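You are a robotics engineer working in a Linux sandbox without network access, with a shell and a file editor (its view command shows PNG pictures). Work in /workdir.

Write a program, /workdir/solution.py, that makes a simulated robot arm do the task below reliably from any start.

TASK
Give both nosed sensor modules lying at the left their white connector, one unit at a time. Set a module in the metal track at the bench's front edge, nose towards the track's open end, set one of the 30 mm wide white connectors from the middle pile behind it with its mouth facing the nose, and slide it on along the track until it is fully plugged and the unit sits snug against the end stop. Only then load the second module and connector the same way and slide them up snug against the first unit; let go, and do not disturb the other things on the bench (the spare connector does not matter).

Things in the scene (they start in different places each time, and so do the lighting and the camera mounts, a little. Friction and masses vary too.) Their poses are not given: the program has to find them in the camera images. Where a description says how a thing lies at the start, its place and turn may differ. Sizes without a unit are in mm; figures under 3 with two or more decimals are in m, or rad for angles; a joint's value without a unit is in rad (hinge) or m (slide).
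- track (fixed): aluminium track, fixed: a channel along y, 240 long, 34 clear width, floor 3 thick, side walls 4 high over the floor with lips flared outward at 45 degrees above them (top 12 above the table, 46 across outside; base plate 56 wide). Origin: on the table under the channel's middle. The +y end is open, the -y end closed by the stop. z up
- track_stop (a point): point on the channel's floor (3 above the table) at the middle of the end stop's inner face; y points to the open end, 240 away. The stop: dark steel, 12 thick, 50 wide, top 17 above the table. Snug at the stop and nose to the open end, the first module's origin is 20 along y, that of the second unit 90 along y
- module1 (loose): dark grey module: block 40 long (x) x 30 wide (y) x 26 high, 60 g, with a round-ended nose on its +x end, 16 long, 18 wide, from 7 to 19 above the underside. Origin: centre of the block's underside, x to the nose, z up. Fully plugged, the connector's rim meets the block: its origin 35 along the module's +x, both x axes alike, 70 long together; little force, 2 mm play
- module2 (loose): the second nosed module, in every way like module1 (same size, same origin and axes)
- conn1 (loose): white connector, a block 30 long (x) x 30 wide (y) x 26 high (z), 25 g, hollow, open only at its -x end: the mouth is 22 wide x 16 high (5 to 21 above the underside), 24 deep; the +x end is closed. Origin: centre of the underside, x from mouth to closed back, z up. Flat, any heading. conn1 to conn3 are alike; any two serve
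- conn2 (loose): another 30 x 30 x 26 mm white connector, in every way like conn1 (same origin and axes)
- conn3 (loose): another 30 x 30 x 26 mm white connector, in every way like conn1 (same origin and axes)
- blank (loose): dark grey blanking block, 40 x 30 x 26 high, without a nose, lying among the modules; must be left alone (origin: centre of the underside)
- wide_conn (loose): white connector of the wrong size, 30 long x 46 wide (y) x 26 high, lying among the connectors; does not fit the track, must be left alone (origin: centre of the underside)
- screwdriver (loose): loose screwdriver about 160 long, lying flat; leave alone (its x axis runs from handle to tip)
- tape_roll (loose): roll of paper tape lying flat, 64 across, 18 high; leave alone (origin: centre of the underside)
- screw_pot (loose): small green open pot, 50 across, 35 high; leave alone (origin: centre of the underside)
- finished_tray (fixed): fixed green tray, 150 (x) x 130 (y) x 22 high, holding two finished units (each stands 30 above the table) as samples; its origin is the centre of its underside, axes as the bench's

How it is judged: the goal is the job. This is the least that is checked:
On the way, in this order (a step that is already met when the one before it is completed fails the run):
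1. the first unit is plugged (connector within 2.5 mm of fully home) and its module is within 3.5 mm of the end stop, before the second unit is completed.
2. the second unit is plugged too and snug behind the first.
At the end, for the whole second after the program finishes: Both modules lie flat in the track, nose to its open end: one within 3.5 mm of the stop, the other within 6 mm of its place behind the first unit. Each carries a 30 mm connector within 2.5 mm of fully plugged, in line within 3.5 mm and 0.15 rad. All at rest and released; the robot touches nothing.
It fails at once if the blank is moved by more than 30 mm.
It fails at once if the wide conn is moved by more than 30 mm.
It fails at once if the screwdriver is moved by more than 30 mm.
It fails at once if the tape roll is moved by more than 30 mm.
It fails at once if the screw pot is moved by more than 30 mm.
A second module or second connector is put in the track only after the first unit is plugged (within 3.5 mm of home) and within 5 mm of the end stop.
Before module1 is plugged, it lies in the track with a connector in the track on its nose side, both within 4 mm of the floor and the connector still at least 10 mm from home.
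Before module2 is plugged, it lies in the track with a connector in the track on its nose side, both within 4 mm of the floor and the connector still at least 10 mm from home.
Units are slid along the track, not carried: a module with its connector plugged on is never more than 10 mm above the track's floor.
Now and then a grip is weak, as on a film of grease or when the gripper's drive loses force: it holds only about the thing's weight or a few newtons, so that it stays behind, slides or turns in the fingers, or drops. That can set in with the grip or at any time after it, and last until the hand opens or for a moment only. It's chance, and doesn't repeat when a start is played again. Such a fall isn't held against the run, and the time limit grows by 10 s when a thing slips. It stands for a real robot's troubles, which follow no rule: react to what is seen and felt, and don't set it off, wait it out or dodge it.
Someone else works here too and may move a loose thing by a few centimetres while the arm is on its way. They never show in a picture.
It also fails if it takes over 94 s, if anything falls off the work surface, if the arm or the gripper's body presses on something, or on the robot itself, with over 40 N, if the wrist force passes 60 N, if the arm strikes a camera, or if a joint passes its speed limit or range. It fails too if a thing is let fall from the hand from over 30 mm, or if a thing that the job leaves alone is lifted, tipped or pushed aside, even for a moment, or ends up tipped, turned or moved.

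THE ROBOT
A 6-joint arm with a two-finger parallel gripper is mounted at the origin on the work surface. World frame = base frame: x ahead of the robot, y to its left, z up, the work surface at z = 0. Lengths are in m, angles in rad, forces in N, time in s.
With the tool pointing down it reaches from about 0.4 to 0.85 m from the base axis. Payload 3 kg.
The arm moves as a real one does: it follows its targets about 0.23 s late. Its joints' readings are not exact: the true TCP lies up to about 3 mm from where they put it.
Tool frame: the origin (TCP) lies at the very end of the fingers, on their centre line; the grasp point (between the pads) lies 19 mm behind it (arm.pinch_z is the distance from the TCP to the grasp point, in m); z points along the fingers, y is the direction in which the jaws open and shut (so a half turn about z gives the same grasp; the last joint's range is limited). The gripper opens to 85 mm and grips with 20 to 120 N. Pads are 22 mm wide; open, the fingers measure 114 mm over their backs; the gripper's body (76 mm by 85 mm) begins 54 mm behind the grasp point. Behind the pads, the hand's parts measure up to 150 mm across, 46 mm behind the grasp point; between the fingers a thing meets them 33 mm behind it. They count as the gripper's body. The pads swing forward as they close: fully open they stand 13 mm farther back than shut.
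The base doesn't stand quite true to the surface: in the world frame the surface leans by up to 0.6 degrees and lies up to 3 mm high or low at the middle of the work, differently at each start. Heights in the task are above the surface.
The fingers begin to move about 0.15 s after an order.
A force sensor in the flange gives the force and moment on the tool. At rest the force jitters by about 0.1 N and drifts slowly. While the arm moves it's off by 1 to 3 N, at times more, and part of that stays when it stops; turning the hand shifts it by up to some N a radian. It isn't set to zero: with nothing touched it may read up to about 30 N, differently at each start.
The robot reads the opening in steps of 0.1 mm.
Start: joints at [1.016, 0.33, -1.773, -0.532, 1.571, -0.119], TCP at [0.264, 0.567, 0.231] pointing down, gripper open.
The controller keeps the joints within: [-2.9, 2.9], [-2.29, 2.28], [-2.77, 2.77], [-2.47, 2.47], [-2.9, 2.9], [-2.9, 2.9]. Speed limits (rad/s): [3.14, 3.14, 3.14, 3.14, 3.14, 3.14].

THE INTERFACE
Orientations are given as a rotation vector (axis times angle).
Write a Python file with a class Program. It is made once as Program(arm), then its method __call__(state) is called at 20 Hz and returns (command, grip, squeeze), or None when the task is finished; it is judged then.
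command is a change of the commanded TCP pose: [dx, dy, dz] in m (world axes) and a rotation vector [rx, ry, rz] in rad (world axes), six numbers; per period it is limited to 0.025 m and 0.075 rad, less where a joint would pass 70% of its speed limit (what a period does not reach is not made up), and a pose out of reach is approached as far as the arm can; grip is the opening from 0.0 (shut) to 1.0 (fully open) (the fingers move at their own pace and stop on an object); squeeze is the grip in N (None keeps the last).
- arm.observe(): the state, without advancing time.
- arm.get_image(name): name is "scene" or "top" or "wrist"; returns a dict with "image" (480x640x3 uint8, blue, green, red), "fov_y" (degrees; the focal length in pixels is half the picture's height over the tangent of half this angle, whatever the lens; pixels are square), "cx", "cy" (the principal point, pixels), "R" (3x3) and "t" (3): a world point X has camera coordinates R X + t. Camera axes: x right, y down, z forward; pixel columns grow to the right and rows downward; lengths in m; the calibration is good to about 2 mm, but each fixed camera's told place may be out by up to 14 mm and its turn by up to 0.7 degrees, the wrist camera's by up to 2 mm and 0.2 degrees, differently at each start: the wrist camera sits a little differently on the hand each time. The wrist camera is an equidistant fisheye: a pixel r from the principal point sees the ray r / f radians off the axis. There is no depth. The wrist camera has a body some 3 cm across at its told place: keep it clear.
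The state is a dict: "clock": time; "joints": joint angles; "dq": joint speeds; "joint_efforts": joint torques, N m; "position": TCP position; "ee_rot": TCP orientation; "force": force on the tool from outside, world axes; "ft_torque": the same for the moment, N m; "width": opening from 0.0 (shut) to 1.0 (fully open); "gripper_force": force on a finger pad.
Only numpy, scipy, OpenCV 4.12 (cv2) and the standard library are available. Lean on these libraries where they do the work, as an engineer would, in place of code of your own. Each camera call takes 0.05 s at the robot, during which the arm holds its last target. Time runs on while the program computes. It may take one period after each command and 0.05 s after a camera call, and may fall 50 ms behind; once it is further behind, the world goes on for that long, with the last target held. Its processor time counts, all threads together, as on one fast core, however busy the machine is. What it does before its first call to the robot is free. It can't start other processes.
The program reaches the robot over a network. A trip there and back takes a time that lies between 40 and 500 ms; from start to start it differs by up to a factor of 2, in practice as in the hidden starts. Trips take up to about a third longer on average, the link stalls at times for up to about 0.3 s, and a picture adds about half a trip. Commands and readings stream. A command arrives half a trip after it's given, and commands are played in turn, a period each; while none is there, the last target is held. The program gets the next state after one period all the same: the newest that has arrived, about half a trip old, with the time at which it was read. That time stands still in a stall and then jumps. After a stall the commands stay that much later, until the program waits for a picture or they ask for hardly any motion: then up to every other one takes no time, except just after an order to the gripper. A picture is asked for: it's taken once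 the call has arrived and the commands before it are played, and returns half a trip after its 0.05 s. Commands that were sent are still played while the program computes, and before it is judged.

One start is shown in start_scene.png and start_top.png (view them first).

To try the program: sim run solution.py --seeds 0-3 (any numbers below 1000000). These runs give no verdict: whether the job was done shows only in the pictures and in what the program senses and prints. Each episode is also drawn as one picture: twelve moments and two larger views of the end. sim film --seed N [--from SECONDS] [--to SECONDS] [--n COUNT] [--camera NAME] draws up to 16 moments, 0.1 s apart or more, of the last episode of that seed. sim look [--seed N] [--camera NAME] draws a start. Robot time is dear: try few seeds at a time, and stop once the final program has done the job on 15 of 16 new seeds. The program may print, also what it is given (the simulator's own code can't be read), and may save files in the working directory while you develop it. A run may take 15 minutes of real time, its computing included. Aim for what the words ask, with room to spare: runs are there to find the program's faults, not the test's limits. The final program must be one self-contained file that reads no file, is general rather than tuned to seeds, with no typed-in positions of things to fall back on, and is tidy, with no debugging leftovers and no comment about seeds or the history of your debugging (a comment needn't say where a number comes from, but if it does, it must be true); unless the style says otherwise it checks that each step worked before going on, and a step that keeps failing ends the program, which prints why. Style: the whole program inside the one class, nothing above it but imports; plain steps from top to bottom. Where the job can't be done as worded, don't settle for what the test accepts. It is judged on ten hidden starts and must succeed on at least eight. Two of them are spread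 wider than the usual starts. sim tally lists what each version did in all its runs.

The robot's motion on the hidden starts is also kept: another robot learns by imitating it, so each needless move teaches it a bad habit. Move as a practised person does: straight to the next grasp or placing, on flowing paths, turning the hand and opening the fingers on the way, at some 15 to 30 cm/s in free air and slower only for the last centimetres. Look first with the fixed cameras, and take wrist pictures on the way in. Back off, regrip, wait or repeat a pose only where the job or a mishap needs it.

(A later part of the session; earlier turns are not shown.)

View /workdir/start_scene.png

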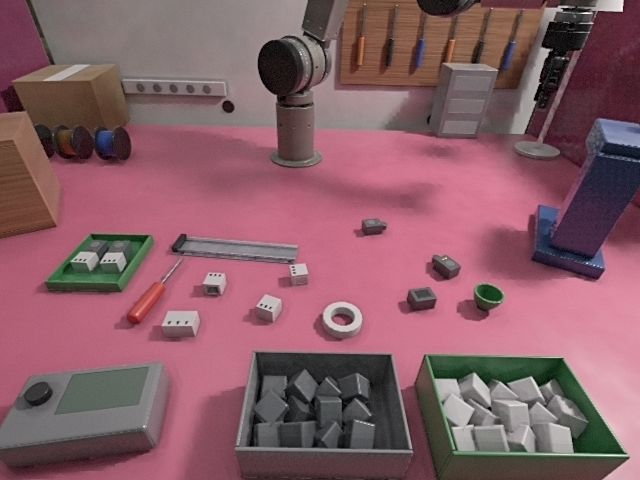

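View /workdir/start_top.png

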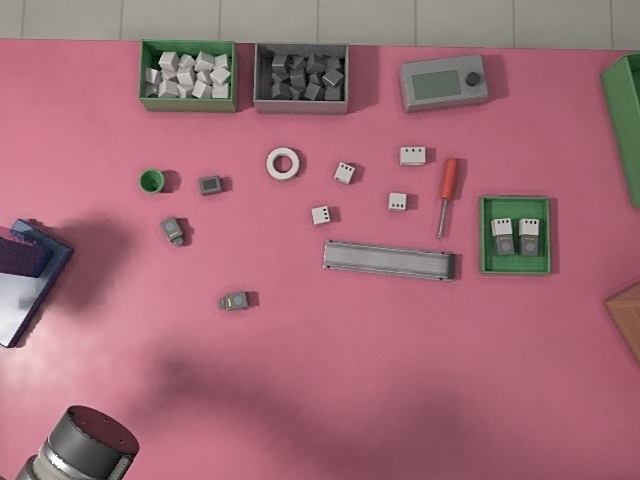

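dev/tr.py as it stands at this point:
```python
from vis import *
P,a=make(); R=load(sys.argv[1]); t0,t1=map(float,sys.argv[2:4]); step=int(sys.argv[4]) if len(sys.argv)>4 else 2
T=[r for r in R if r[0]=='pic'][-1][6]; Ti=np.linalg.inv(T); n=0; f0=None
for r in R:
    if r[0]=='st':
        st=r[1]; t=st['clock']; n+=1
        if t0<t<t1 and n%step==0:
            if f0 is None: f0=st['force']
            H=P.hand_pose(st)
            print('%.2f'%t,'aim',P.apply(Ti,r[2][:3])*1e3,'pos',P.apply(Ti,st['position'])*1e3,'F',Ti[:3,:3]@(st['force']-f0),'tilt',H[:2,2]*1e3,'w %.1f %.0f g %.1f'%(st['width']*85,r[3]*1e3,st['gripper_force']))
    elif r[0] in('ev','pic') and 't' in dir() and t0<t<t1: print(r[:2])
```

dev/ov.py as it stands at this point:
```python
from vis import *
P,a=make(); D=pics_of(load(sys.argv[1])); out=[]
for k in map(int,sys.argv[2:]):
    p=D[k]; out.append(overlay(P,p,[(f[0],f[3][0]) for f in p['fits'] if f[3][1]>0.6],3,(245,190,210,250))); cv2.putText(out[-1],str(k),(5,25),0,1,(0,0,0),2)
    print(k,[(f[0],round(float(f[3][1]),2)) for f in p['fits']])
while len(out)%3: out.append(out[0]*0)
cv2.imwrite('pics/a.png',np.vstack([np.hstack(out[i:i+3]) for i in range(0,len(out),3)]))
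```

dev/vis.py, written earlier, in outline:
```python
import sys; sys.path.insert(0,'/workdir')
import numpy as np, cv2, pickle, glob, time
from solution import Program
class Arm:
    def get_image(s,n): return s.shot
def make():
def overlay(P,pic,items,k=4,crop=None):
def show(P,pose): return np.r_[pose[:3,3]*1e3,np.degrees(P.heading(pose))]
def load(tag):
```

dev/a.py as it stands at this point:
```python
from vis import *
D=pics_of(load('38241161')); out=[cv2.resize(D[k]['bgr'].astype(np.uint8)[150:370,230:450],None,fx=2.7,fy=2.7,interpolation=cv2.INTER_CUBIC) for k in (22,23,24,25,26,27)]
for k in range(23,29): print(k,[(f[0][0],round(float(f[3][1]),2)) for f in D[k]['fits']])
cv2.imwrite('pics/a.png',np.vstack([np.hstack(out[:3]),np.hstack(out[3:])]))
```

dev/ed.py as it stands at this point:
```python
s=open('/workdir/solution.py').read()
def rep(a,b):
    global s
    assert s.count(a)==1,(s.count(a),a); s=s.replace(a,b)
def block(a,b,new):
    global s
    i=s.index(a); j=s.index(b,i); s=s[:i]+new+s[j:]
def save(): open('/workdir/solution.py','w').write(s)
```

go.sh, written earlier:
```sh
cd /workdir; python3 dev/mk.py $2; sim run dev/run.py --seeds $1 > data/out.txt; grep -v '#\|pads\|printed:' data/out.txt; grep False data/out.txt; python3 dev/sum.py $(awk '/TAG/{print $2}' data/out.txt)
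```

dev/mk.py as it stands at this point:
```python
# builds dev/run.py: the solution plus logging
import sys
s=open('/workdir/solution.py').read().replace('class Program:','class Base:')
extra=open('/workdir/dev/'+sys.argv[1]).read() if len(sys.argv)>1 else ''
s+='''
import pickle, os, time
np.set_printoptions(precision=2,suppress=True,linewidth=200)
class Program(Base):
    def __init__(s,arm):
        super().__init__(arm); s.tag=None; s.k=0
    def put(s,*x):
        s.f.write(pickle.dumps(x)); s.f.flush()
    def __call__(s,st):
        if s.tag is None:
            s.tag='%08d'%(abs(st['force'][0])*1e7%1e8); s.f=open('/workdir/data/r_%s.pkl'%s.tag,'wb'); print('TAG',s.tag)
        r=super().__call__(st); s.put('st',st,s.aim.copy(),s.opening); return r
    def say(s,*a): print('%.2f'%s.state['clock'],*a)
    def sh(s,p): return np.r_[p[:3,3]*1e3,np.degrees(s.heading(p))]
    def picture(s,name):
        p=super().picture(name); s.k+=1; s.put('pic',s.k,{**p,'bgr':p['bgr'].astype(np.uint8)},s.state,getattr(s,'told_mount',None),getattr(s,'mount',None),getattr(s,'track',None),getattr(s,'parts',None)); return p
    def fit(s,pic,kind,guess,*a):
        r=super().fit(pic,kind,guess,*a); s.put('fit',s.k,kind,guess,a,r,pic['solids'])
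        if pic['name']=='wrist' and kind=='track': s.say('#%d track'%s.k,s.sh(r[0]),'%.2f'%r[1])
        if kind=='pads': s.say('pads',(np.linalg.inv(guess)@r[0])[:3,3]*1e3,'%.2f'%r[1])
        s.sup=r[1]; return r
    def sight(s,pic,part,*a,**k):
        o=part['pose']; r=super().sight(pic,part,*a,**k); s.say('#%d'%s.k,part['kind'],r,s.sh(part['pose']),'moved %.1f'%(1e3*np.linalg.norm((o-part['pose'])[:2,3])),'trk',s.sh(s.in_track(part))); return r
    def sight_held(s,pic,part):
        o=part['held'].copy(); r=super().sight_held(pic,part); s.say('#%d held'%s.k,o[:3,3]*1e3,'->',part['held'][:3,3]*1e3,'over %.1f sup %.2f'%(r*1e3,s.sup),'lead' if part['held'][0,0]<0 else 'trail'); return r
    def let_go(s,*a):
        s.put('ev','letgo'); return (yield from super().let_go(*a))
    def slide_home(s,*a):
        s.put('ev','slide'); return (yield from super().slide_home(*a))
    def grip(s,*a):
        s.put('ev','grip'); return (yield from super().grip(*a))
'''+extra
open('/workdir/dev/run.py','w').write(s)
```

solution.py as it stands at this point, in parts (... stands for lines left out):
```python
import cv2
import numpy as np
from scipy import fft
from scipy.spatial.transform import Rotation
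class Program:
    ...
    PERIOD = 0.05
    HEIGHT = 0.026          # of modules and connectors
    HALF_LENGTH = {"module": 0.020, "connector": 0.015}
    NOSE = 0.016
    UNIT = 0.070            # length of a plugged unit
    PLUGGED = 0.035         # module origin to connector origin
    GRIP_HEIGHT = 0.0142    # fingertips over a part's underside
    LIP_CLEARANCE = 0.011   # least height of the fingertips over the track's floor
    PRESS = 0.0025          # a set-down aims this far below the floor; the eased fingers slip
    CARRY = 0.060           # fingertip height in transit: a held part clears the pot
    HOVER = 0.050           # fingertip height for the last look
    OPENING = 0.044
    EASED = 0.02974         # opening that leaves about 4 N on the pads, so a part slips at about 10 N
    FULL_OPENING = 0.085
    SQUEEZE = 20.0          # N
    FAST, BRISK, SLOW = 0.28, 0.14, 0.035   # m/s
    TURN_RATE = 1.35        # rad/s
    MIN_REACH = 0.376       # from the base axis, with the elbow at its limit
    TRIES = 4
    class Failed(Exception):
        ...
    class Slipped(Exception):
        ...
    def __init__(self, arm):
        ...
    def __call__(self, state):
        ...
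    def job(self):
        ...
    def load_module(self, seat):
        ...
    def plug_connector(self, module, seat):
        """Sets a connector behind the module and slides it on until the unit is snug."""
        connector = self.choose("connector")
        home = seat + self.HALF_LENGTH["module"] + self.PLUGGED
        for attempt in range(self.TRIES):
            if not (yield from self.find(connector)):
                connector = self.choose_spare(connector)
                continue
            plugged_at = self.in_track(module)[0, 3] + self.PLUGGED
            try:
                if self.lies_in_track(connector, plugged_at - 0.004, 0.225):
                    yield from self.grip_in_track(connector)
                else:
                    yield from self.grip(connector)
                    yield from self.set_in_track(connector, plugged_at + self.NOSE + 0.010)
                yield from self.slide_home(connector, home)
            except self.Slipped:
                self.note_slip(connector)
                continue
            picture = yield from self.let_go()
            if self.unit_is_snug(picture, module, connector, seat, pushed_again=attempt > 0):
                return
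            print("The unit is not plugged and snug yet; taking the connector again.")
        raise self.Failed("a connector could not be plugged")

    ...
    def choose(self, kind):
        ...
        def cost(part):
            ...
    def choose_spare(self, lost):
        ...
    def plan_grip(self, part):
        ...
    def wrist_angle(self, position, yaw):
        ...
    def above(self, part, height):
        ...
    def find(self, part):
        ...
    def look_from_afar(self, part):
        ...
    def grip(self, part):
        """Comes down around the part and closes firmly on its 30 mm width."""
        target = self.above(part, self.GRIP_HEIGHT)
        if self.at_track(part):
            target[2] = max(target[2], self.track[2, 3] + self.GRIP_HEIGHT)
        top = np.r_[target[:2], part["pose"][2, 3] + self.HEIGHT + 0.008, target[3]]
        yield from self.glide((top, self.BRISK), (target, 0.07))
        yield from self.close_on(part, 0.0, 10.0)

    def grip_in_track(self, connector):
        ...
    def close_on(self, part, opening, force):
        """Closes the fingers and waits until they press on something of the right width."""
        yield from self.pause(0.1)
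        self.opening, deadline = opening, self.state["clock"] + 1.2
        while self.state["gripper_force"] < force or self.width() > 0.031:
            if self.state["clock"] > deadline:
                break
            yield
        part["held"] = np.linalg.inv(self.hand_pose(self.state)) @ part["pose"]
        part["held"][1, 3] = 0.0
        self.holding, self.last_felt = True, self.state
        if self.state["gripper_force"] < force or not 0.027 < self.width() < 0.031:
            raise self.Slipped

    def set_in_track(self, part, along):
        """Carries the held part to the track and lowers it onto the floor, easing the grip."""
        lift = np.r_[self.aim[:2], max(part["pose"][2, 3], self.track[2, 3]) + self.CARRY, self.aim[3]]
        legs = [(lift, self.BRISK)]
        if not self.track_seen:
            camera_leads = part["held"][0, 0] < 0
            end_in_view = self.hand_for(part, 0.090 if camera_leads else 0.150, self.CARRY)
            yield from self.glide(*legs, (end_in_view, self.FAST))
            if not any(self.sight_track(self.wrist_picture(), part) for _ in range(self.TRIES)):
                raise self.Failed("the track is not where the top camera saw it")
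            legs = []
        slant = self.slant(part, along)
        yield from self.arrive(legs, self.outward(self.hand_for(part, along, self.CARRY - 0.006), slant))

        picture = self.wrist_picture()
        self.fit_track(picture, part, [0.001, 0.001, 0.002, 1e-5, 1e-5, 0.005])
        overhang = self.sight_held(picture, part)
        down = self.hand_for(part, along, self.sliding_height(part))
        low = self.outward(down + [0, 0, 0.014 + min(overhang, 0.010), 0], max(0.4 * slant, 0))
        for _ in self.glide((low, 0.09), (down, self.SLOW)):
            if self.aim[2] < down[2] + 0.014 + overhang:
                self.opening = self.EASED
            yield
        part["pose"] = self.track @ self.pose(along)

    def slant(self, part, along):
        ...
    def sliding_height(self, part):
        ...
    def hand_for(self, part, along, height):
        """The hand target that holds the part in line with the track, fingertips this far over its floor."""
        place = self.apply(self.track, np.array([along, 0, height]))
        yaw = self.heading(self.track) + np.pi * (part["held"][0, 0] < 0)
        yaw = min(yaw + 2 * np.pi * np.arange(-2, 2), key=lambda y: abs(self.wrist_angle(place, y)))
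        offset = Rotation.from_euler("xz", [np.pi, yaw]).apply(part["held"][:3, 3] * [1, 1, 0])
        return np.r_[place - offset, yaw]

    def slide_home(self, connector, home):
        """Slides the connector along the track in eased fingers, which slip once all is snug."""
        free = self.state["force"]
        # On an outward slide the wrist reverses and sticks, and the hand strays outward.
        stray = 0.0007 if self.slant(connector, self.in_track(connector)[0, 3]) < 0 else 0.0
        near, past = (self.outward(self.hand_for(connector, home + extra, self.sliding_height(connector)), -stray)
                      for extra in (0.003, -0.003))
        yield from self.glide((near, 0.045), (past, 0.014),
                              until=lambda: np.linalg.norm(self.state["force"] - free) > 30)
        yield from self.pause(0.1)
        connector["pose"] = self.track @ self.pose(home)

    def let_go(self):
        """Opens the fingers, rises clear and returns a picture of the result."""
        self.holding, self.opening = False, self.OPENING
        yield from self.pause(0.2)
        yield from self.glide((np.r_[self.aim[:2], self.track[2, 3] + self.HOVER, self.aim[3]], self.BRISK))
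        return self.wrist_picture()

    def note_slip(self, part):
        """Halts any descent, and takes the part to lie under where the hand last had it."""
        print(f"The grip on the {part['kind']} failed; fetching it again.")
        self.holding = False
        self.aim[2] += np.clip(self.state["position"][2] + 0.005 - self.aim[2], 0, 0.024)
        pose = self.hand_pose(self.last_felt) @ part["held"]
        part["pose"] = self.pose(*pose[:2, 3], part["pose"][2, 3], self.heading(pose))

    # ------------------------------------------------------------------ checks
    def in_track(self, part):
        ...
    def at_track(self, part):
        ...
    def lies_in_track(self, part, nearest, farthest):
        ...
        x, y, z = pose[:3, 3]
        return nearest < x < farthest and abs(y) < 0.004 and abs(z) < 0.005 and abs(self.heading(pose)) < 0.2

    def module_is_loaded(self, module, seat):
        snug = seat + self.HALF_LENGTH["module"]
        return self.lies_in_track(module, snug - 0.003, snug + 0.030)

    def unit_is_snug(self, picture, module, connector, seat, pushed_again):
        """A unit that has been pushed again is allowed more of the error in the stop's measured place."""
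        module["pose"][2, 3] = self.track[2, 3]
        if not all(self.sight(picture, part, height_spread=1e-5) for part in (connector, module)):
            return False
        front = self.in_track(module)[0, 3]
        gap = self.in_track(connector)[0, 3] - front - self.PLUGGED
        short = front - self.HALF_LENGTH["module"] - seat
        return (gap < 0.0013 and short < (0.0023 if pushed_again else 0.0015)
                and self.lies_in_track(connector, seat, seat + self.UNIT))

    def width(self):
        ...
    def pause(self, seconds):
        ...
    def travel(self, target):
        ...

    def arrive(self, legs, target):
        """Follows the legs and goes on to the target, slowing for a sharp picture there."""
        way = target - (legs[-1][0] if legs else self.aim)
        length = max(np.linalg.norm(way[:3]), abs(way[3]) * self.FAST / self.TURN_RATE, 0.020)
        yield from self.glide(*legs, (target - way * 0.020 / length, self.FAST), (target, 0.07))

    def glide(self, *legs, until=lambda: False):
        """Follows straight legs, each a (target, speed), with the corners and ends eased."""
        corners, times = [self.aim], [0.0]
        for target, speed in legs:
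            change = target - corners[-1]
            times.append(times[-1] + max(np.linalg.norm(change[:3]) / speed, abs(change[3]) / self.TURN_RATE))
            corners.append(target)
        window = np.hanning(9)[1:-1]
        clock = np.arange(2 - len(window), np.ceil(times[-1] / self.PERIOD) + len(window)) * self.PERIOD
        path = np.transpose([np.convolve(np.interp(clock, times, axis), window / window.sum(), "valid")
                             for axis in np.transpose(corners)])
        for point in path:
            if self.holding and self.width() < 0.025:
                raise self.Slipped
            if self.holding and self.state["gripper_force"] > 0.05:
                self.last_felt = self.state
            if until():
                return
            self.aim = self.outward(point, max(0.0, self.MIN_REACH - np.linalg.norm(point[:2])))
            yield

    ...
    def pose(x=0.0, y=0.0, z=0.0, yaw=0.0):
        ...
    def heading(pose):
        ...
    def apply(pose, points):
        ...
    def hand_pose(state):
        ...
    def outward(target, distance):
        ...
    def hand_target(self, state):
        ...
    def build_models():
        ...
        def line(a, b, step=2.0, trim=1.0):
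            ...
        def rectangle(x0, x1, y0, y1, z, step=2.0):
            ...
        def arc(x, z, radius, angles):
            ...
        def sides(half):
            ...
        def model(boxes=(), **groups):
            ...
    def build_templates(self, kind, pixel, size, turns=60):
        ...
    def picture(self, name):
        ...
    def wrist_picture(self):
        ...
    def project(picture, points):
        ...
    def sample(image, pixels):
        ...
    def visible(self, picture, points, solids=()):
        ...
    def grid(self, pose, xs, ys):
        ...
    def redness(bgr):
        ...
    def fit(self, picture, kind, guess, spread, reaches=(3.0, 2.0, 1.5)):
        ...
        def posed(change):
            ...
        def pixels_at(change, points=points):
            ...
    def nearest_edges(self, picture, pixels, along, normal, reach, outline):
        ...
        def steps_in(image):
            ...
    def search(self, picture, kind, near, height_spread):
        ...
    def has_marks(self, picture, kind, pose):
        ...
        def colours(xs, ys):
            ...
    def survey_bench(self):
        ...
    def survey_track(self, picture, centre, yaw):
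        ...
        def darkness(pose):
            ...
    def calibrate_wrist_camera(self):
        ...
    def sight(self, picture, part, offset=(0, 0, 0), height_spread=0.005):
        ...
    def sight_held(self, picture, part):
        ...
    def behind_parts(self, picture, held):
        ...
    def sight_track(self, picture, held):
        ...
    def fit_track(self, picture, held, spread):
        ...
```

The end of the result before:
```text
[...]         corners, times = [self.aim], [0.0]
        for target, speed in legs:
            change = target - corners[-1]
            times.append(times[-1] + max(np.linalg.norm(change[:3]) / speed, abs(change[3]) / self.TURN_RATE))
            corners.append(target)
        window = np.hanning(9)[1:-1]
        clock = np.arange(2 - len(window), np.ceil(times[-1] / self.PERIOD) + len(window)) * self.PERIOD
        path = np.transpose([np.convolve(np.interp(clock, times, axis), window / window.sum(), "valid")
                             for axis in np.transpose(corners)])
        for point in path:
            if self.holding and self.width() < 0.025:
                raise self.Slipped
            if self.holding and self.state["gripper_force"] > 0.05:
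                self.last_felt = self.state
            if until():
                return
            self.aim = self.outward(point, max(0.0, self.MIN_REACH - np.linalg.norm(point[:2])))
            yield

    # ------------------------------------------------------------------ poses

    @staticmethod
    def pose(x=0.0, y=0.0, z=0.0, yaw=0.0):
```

```bash
cd /workdir; sed -n '/^seed 37: ran/,/^seed 51/p' data/out.txt | tail -12; grep -A6 27446520 data/out.txt | tail -2; grep -A1 'connector True.* 0\.  \|connector True.*-0\.  ' data/out.txt | grep -o 'trk.*' | paste - - | awk '{gsub(/[\[\]]/," "); print $2,$7, $2-$7-35}' | tr '\n' ';'; python3 dev/tr.py 51951933 31.4 33.2 2; python3 dev/tr.py 31744921 15.1 16.1 1;  python3 dev/tr.py 31744921 32.5 33.4 1; python3 dev/ov.py 51951933 16 17 18
```

View /workdir/pics/a.png

```text
    24.90 #13 module True [550.61 -23.61  -0.77  94.37] moved 0.8 trk [97.75  0.15 -2.69 -0.24]
    26.50 #14 connector True [ 701.97 -121.29   -0.34   23.23] moved 1.3 trk [ -11.77 -142.87   -2.25  -71.37]
    29.55 #15 track [ 558.64 -121.91    1.78   94.55] 0.98
    29.55 #15 held [ 2.15  0.   15.17] -> [ 1.35  0.17 15.45] over 0.2 sup 0.89 lead
    33.12 #16 connector True [546.96   4.35   1.94  94.54] moved 2.4 trk [126.79   1.62  -0.    -0.01]
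    33.12 #16 module True [550.97 -30.5    1.94  94.5 ] moved 6.9 trk [91.74  0.38 -0.   -0.05]
    The unit is not plugged and snug yet; taking the connector again.
    33.67 #17 connector True [546.87   4.27   1.88  94.59] moved 0.1 trk [126.72   1.71  -0.05   0.04]
    36.88 #18 connector True [549.32   4.23   1.94  94.42] moved 1.7 trk [126.49  -0.73  -0.    -0.14]
    36.88 #18 module True [551.09 -30.68   1.94  94.84] moved 0.2 trk [91.55  0.28 -0.    0.29]
    Both units are plugged and snug.
seed 51: ran (35.55 s, 0.07 s of it while the program computed)
    7.48 #6 track [419.69 -59.71   0.02  83.61] 0.99
    7.48 #6 held [-2.2   0.   14.97] -> [-2.2  -0.03 19.75] over 0.6 sup 0.88 trail
54.32 19.54 -0.22;125.26 89.89 0.37;54.35 19.5 -0.15;124.51 89.58 -0.07;54.19 19.5 -0.31;124.02 89.19 -0.17;54.68 20.15 -0.47;124.98 89.69 0.29;54.46 19.34 0.12;126.79 91.74 0.05;126.49 91.55 -0.06;54.34 19.4 -0.06;126.2 91.04 0.16;54.98 20.42 -0.44;124.88 90.05 -0.17;54.33 19.76 -0.43;124.17 89.55 -0.38;31.46 aim [133.24  -0.17  12.95] pos [150.54  -0.37  13.93] F [0. 0. 0.] tilt [ 1.12 -1.19] w 29.8 30 g 5.0
31.57 aim [129.81  -0.17  12.95] pos [145.94  -0.19  13.86] F [0.47 0.28 0.58] tilt [ 0.99 -1.17] w 29.8 30 g 5.0
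31.67 aim [127.76  -0.17  12.95] pos [141.58   0.03  13.77] F [0.15 1.04 0.1 ] tilt [ 0.81 -1.16] w 29.8 30 g 5.0
31.73 aim [126.32  -0.17  12.95] pos [138.74   0.2   13.71] F [0.7  0.05 0.57] tilt [ 0.7  -1.15] w 29.8 30 g 5.0
31.87 aim [124.94  -0.17  12.95] pos [133.85   0.52  13.58] F [-0.62  0.65  0.04] tilt [ 0.46 -1.16] w 29.8 30 g 5.0
31.97 aim [123.86  -0.17  12.95] pos [131.48   0.69  13.53] F [0.44 0.18 0.48] tilt [ 0.37 -1.12] w 29.8 30 g 5.1
32.07 aim [123.41  -0.17  12.95] pos [129.93   0.81  13.49] F [ 0.16 -0.26 -0.08] tilt [ 0.28 -1.11] w 29.8 30 g 5.0
32.17 aim [123.35  -0.17  12.95] pos [128.47   0.93  13.44] F [0.27 0.43 0.99] tilt [ 0.19 -1.1 ] w 29.8 30 g 5.1
32.27 aim [123.35  -0.17  12.95] pos [127.61   1.1   13.24] F [ 4.89 -1.24 -5.94] tilt [-0.2  -0.85] w 29.8 30 g 4.5
('ev', 'letgo')
32.38 aim [123.35  -0.17  12.95] pos [126.75   1.27  13.03] F [ 4.61 -1.22 -7.17] tilt [-0.62 -0.77] w 29.8 44 g 4.3
32.46 aim [123.35  -0.17  12.95] pos [126.31   1.34  12.95] F [ 5.67 -1.3  -8.3 ] tilt [-0.76 -0.76] w 29.8 44 g 4.3
32.57 aim [123.35  -0.17  14.33] pos [125.75   1.42  12.89] F [-1.4   0.56 -9.71] tilt [-0.93 -1.06] w 32.2 44 g 0.0
32.67 aim [123.35  -0.17  21.33] pos [124.93   1.5   12.86] F [-1.43  0.32 -9.41] tilt [-1.   -1.04] w 43.8 44 g 0.0
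32.77 aim [123.35  -0.17  33.77] pos [124.4    1.54  12.86] F [-1.87  0.12 -9.3 ] tilt [-1.   -1.05] w 44.0 44 g 0.0
32.88 aim [123.35  -0.17  44.7 ] pos [124.33   2.42  12.22] F [ -2.93   0.77 -10.57] tilt [-6.74 -0.28] w 44.0 44 g 0.0
32.97 aim [123.35  -0.17  49.41] pos [124.09   1.87  17.86] F [ -2.88   0.57 -10.22] tilt [-6.65 -0.3 ] w 44.0 44 g 0.0
33.06 aim [123.35  -0.17  50.  ] pos [123.77   0.54  27.64] F [-2.88  0.66 -9.82] tilt [-3.6 -0.7] w 44.0 44 g 0.0
('pic', 16)
15.13 aim [91.55  2.6  48.48] pos [93.91  0.62 53.83] F [0. 0. 0.] tilt [-1.2   0.92] w 29.3 0 g 21.3
15.19 aim [91.31  2.21 44.74] pos [93.28  1.32 53.93] F [-0.68 -0.74 -0.01] tilt [-0.98  0.77] w 29.3 0 g 21.3
15.23 aim [91.03  1.77 40.43] pos [92.87  1.64 54.02] F [-0.74  0.38 -0.73] tilt [-0.57  0.46] w 29.3 0 g 21.3
15.28 aim [90.75  1.32 36.07] pos [92.24  1.6  54.49] F [-0.11  0.55 -1.03] tilt [ 1.2  -0.77] w 29.3 0 g 21.3
15.33 aim [90.5   0.93 32.03] pos [91.42  1.11 55.1 ] F [-0.37  0.94  0.28] tilt [ 4.33 -3.  ] w 29.3 0 g 21.3
15.38 aim [90.32  0.64 28.57] pos [91.05  1.   53.82] F [-0.29  1.22  0.42] tilt [ 5.17 -3.59] w 29.3 0 g 21.3
15.43 aim [90.21  0.47 25.79] pos [91.05  1.26 50.98] F [-1.62  1.03  1.05] tilt [ 4.17 -2.88] w 29.3 30 g 21.3
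15.48 aim [90.16  0.39 23.59] pos [91.25  1.67 47.23] F [-0.57  1.25  0.44] tilt [ 2.44 -1.65] w 29.3 30 g 21.3
15.53 aim [90.15  0.37 21.73] pos [91.52  2.08 43.72] F [-0.3   1.29  0.15] tilt [ 0.74 -0.43] w 29.3 30 g 21.3
15.58 aim [90.15  0.37 19.98] pos [91.96  2.64 38.87] F [-0.47  1.36  0.52] tilt [-1.47  1.12] w 29.3 30 g 21.3
15.62 aim [90.15  0.37 18.23] pos [92.26  3.02 35.6 ] F [-1.32  1.38 -0.54] tilt [-2.79  2.06] w 29.3 30 g 21.3
15.69 aim [90.15  0.37 16.53] pos [92.38  3.17 30.97] F [-1.63  0.38 -0.39] tilt [-3.97  2.91] w 29.3 30 g 21.3
15.73 aim [90.15  0.37 15.05] pos [92.    2.69 28.71] F [-0.57 -0.03 -0.1 ] tilt [-3.49  2.57] w 29.3 30 g 21.3
15.78 aim [90.15  0.37 13.92] pos [91.55  2.14 26.3 ] F [-0.08  0.79  0.33] tilt [-2.83  2.09] w 29.3 30 g 21.3
15.83 aim [90.15  0.37 13.23] pos [91.2   1.71 24.07] F [-0.7   0.88  0.01] tilt [-2.34  1.75] w 29.3 30 g 21.3
15.88 aim [90.15  0.37 12.91] pos [90.94  1.39 22.03] F [-0.08  0.82 -0.23] tilt [-1.95  1.46] w 29.7 30 g 4.1
15.93 aim [90.15  0.37 12.83] pos [90.74  1.14 20.15] F [-0.66  1.27 -0.35] tilt [-1.63  1.25] w 29.7 30 g 3.7
15.97 aim [90.15  0.37 12.82] pos [90.61  0.98 18.74] F [-1.05  1.26 -0.63] tilt [-1.43  1.09] w 29.7 30 g 3.7
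('ev', 'slide')
16.02 aim [90.07  0.37 12.82] pos [90.5   0.85 17.26] F [-0.09 -0.12  0.  ] tilt [-1.27  0.97] w 29.7 30 g 3.7
16.08 aim [89.7   0.38 12.82] pos [90.4   0.73 15.91] F [-0.08  0.4  -0.21] tilt [-1.11  0.86] w 29.7 30 g 3.7
32.54 aim [162.21   2.1   45.18] pos [162.92   2.1   54.74] F [0. 0. 0.] tilt [-0.18  1.57] w 29.2 0 g 21.8
32.58 aim [162.1    1.61  40.87] pos [162.7    2.11  54.99] F [-0.3   0.09 -0.12] tilt [0.87 1.02] w 29.2 0 g 21.8
32.64 aim [161.99   1.12  36.51] pos [162.18   1.5   55.85] F [-0.94 -0.1   0.64] tilt [ 4.38 -0.84] w 29.2 0 g 21.8
32.68 aim [161.89   0.7   32.49] pos [161.9    1.11  55.55] F [-0.56  0.8   0.79] tilt [ 6.1  -1.76] w 29.2 0 g 21.8
32.73 aim [161.82   0.38  29.04] pos [161.9    1.11  53.62] F [-0.15  0.65  0.54] tilt [ 5.87 -1.63] w 29.2 0 g 21.8
32.78 aim [161.77   0.19  26.28] pos [162.05   1.37  50.52] F [0.19 0.34 0.22] tilt [ 4.45 -0.89] w 29.2 30 g 21.8
32.83 aim [161.75   0.11  24.1 ] pos [162.29   1.75  46.81] F [ 0.04  0.35 -0.07] tilt [2.66 0.07] w 29.2 30 g 21.8
32.89 aim [161.75   0.09  22.25] pos [162.57   2.22  42.27] F [-0.35  0.35 -0.17] tilt [0.71 1.09] w 29.2 30 g 21.8
32.93 aim [161.75   0.09  20.5 ] pos [162.8    2.59  39.03] F [-0.49 -0.61 -0.51] tilt [-0.62  1.81] w 29.2 30 g 21.8
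32.98 aim [161.75   0.09  18.75] pos [163.04   2.99  35.91] F [-0.43 -0.16  0.18] tilt [-1.94  2.49] w 29.2 30 g 21.8
33.04 aim [161.75   0.09  17.06] pos [163.43   3.61  31.38] F [-0.79  0.57 -0.9 ] tilt [-3.79  3.49] w 29.7 30 g 4.1
33.08 aim [161.75   0.09  15.59] pos [163.32   3.43  29.52] F [-0.48  0.13 -0.7 ] tilt [-3.8   3.49] w 29.7 30 g 3.9
33.13 aim [161.75   0.09  14.48] pos [162.82   2.63  26.75] F [-0.51  0.53  0.06] tilt [-2.77  2.93] w 29.7 30 g 3.9
33.19 aim [161.75   0.09  13.82] pos [162.41   1.95  24.23] F [-0.53  0.21  0.21] tilt [-1.97  2.51] w 29.7 30 g 3.9
33.24 aim [161.75   0.09  13.52] pos [162.15   1.52  22.26] F [ 0.03  0.94 -0.56] tilt [-1.48  2.27] w 29.7 30 g 3.9
33.28 aim [161.75   0.09  13.45] pos [161.98   1.25  20.72] F [-0.27  0.4  -0.27] tilt [-1.19  2.1 ] w 29.7 30 g 3.9
33.34 aim [161.75   0.09  13.45] pos [161.8    0.96  18.81] F [ 0.07 -0.03 -0.61] tilt [-0.89  1.95] w 29.7 30 g 3.9
('ev', 'slide')
33.39 aim [161.67   0.1   13.45] pos [161.69   0.79  17.44] F [-0.58  0.12 -0.67] tilt [-0.71  1.84] w 29.7 30 g 3.9
16 [('connector', 0.9), ('connector', 0.79), ('module', 0.71)]
17 [('connector', 0.93), ('connector', 0.8)]
18 [('connector', 0.94), ('connector', 0.76), ('module', 0.77)]
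```

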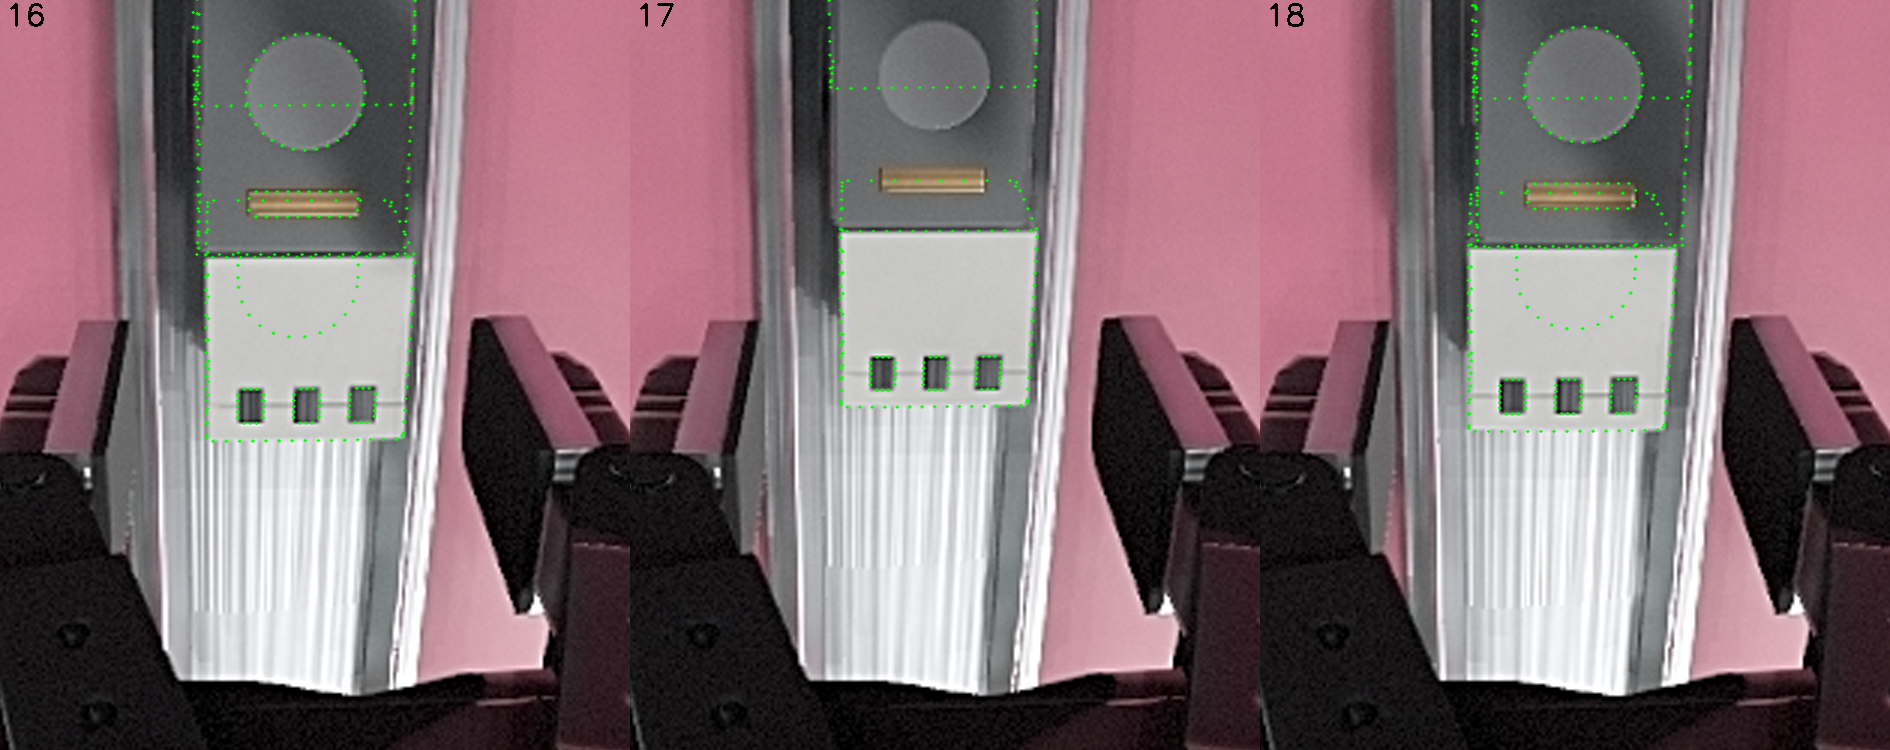

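```bash
cd /workdir; cat > dev/a.py <<'E'
from vis import *
P,a=make(); D=[]
for f in sorted(glob.glob('data/r_*.pkl')):
    S=[r for r in load(f) if r[0]=='st']; d=[];c=[];o=[]
    for i in range(1,len(S)-20):
        if S[i-1][3]==0 and abs(S[i][3]-P.EASED)<1e-6 and S[i][1]['gripper_force']>15: d.append(next((j for j in range(20) if S[i+j][1]['gripper_force']<8),99))
        if S[i-1][3]==P.OPENING and S[i][3]==0: c.append(next((j for j in range(20) if S[i+j][1]['width']*85<43.5),99))
    print(f[7:15],d,c)
E
python3 dev/a.py
```

```text
03084516 [6, 6, 6, 10] [6, 5, 5, 6]
03279211 [6, 7, 7] [6, 6, 5, 5]
09654315 [] [5, 5]
14889237 [9, 9, 6, 9] [5, 5, 5, 5]
16065787 [6, 10, 6, 6] [6, 5, 5, 7]
22221274 [5, 5] [5, 5, 5, 5]
24696868 [6, 10, 9] [5, 6, 5, 5]
27446520 [5, 9, 9, 9] [5, 5, 5, 5]
28790055 [5, 5, 9, 7] [5, 8, 5, 6]
31744921 [5, 9, 9, 5] [9, 5, 5, 5]
35591029 [6, 10, 5, 5] [5, 5, 5, 5]
37346652 [5, 6, 9, 5] [5, 5, 5, 5]
37493507 [6, 9, 10] [6, 5, 6, 6]
38241161 [6, 6, 9] [5, 5, 5, 5, 5, 5, 6]
39404824 [9, 9, 5] [5, 5, 5, 5]
42523933 [5, 9, 13, 5] [5, 5, 5, 5]
46173653 [10, 6, 6, 5] [5, 5, 6, 5]
51951933 [9, 9, 9, 9] [5, 5, 5, 5]
61176969 [5, 9, 9, 5] [6, 5, 5, 5]
82873292 [6, 5, 9, 6] [5, 5, 6, 5]
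96769547 [6, 6, 9, 6] [8, 7, 6, 5]
```

```bash
cd /workdir/dev; python3 - <<'E'
from ed import *
rep("    EASED = ","    FIRM = 0.025            # opening ordered for the full squeeze; from here the grip eases promptly\n    EASED = ")
rep("self.close_on(part, 0.0, 10.0)","self.close_on(part, self.FIRM, 10.0)")
rep("self.width() < 0.025:","self.width() < 0.0275:"); rep("not 0.027 < self.width()","not 0.0275 < self.width()")
rep("if self.aim[2] < down[2] + 0.014 + overhang:","if self.aim[2] < down[2] + 0.009 + overhang:")
block("    def slide_home","    def let_go",'''    def slide_home(self, connector, home):
        """Slides the connector along in eased fingers, which slip once all is snug. Says if a stop was felt."""
        # On an outward slide the wrist reverses and sticks, and the hand strays outward.
        stray = 0.0007 if self.slant(connector, self.in_track(connector)[0, 3]) < 0 else 0.0
        height = self.sliding_height(connector)
        near, past = (self.outward(self.hand_for(connector, home + extra, height), -stray)
                      for extra in (0.003, -0.003))
        connector["pose"] = self.track @ self.pose(home)
        axis = self.track[:3, 0]
        free = sliding = self.state["force"]
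        for _ in self.glide((near, 0.045), (past, 0.014)):
            if np.linalg.norm(self.state["force"] - free) > 30:
                return False
            if (self.aim - near)[:3] @ axis > 0:
                sliding = self.state["force"]
            yield
        for _ in self.pause(0.5):
            if (self.state["force"] - sliding) @ axis > 3.5:
                return True
            yield
        return False

''')
rep("def glide(self, *legs, until=lambda: False):","def glide(self, *legs):"); rep("            if until():\n                return\n","")
rep("                yield from self.slide_home(connector, home)","                stop_felt = yield from self.slide_home(connector, home)")
rep("seat, pushed_again=attempt > 0)","seat, pushed_home=stop_felt or attempt > 0)")
rep('''seat, pushed_again):
        """A unit that has been pushed again is allowed more of the error in the stop's measured place."""''','''seat, pushed_home):
        """A unit known to be pushed home is allowed more of the error in the stop's measured place."""''')
rep("(0.0023 if pushed_again else 0.0015)","(0.0025 if pushed_home else 0.0012)")
save()
s=open('mk.py').read().replace("s.put('ev','slide'); return (yield from super().slide_home(*a))","s.put('ev','slide'); r=yield from super().slide_home(*a); s.say('felt',r); return r"); open('mk.py','w').write(s)
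E
cd ..; sed -i 's/S\[i-1\]\[3\]==0 and/S[i-1][3]==P.FIRM and/; s/S\[i\]\[3\]==0:/S[i][3]==P.FIRM:/' dev/a.py;  bash dev/go.sh 37,14,15,16; python3 dev/a.py | grep -v '\[\] \[\]'
```

```text
seed 37: ran (34.73 s, 0.24 s of it while the program computed)
  peaks (forces smoothed over 0.04 s; joint_speed as a share of its limit): {'wrist_N': 11.0, 'joint_speed': 0.56}
    TAG 51951933
    16.72 felt True
    32.36 felt True
    Both units are plugged and snug.
seed 14: ran (37.94 s, 0.15 s of it while the program computed)
  peaks (forces smoothed over 0.04 s; joint_speed as a share of its limit): {'wrist_N': 9.57, 'joint_speed': 0.51}
    TAG 50928722
    17.09 felt True
    The grip on the module failed; fetching it again.
    35.61 felt True
    Both units are plugged and snug.
seed 15: ran (36.92 s, 0.2 s of it while the program computed)
  peaks (forces smoothed over 0.04 s; joint_speed as a share of its limit): {'wrist_N': 10.82, 'joint_speed': 0.52}
    TAG 14344380
    17.76 felt True
    34.48 felt True
    Both units are plugged and snug.
seed 16: ran (38.16 s, 0.23 s of it while the program computed)
  peaks (forces smoothed over 0.04 s; joint_speed as a share of its limit): {'wrist_N': 11.49, 'joint_speed': 0.44}; upsets: ['module1 was moved 20 mm at 2.0 s']
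    TAG 47001658
    18.24 felt True
    35.83 felt True
    Both units are plugged and snug.
seed 14 drawn, picture: /workdir/pics/film_41_14.png
seed 15 drawn, picture: /workdir/pics/film_41_15.png
seed 16 drawn, picture: /workdir/pics/film_41_16.png
seed 37 drawn, picture: /workdir/pics/film_41_37.png
4 run
51951933
  t8.4 y[-1.0 -0.1] zmin 13.0 touch z 15.9 stop x None xmin 28.9 Fmax [ 1.18  2.64 11.07] g 4.9 eased at +11.6
  t14.8 y[-1.0 0.6] zmin 12.2 touch z 14.6 stop x 56.3 xmin 55.7 Fmax [ 8.88  2.77 10.23] g 5.2 eased at +12.5
  t23.7 y[-0.5 -0.3] zmin 12.8 touch z None stop x None xmin 99.8 Fmax [0.71 0.95 2.21] g 5.2 eased at +9.6
  t30.4 y[-0.7 1.2] zmin 11.7 touch z 14.0 stop x 127.9 xmin 127.1 Fmax [ 8.2   2.63 10.4 ] g 5.1 eased at +14.0
50928722
  t8.3 y[-0.5 0.0] zmin 13.3 touch z 16.1 stop x None xmin 29.1 Fmax [1.07 2.28 8.04] g 4.3 eased at +10.8
  t15.1 y[-0.8 0.7] zmin 11.7 touch z 14.8 stop x 57.5 xmin 56.4 Fmax [8.81 3.01 9.82] g 4.6 eased at +10.4
  t26.8 y[-0.1 1.0] zmin 12.5 touch z 14.6 stop x None xmin 98.8 Fmax [0.93 1.65 8.86] g 3.9 eased at +14.1
  t33.6 y[-0.9 0.9] zmin 12.6 touch z 15.4 stop x 126.0 xmin 125.8 Fmax [6.51 1.7  8.68] g 4.4 eased at +14.9
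14344380
  t9.2 y[-0.1 0.4] zmin 12.4 touch z 13.2 stop x None xmin 29.1 Fmax [0.97 1.97 5.64] g 3.7 eased at +8.4
  t15.8 y[-0.9 -0.0] zmin 15.2 touch z 16.7 stop x 59.8 xmin 56.9 Fmax [6.67 2.57 8.65] g 4.2 eased at +12.0
  t24.9 y[-0.5 0.2] zmin 12.0 touch z 13.5 stop x None xmin 98.1 Fmax [0.88 2.52 9.62] g 4.2 eased at +10.7
  t32.4 y[-0.9 -0.0] zmin 12.6 touch z 15.9 stop x 126.1 xmin 125.8 Fmax [ 7.73  1.78 12.3 ] g 4.9 eased at +13.4
47001658
  t8.8 y[-0.0 0.1] zmin 12.8 touch z None stop x None xmin 28.5 Fmax [1.01 1.94 2.31] g 4.2 eased at +9.1
  t16.2 y[-0.9 0.5] zmin 11.6 touch z 13.7 stop x 57.1 xmin 55.2 Fmax [9.36 2.56 8.28] g 4.3 eased at +10.0
  t26.3 y[0.1 0.2] zmin 11.8 touch z None stop x None xmin 98.0 Fmax [1.68 1.45 2.64] g 4.4 eased at +9.1
  t33.8 y[-0.8 0.3] zmin 12.5 touch z 14.6 stop x 127.5 xmin 125.7 Fmax [ 8.54  2.84 11.6 ] g 4.9 eased at +14.0
14344380 [11, 6, 6, 6] [5, 5, 5, 6]
47001658 [8, 11, 8, 6] [6, 6, 5, 5]
50928722 [6, 5, 5] [5, 5, 6, 5, 5]
51951933 [6, 6, 6, 6] [5, 5, 5, 5]
```

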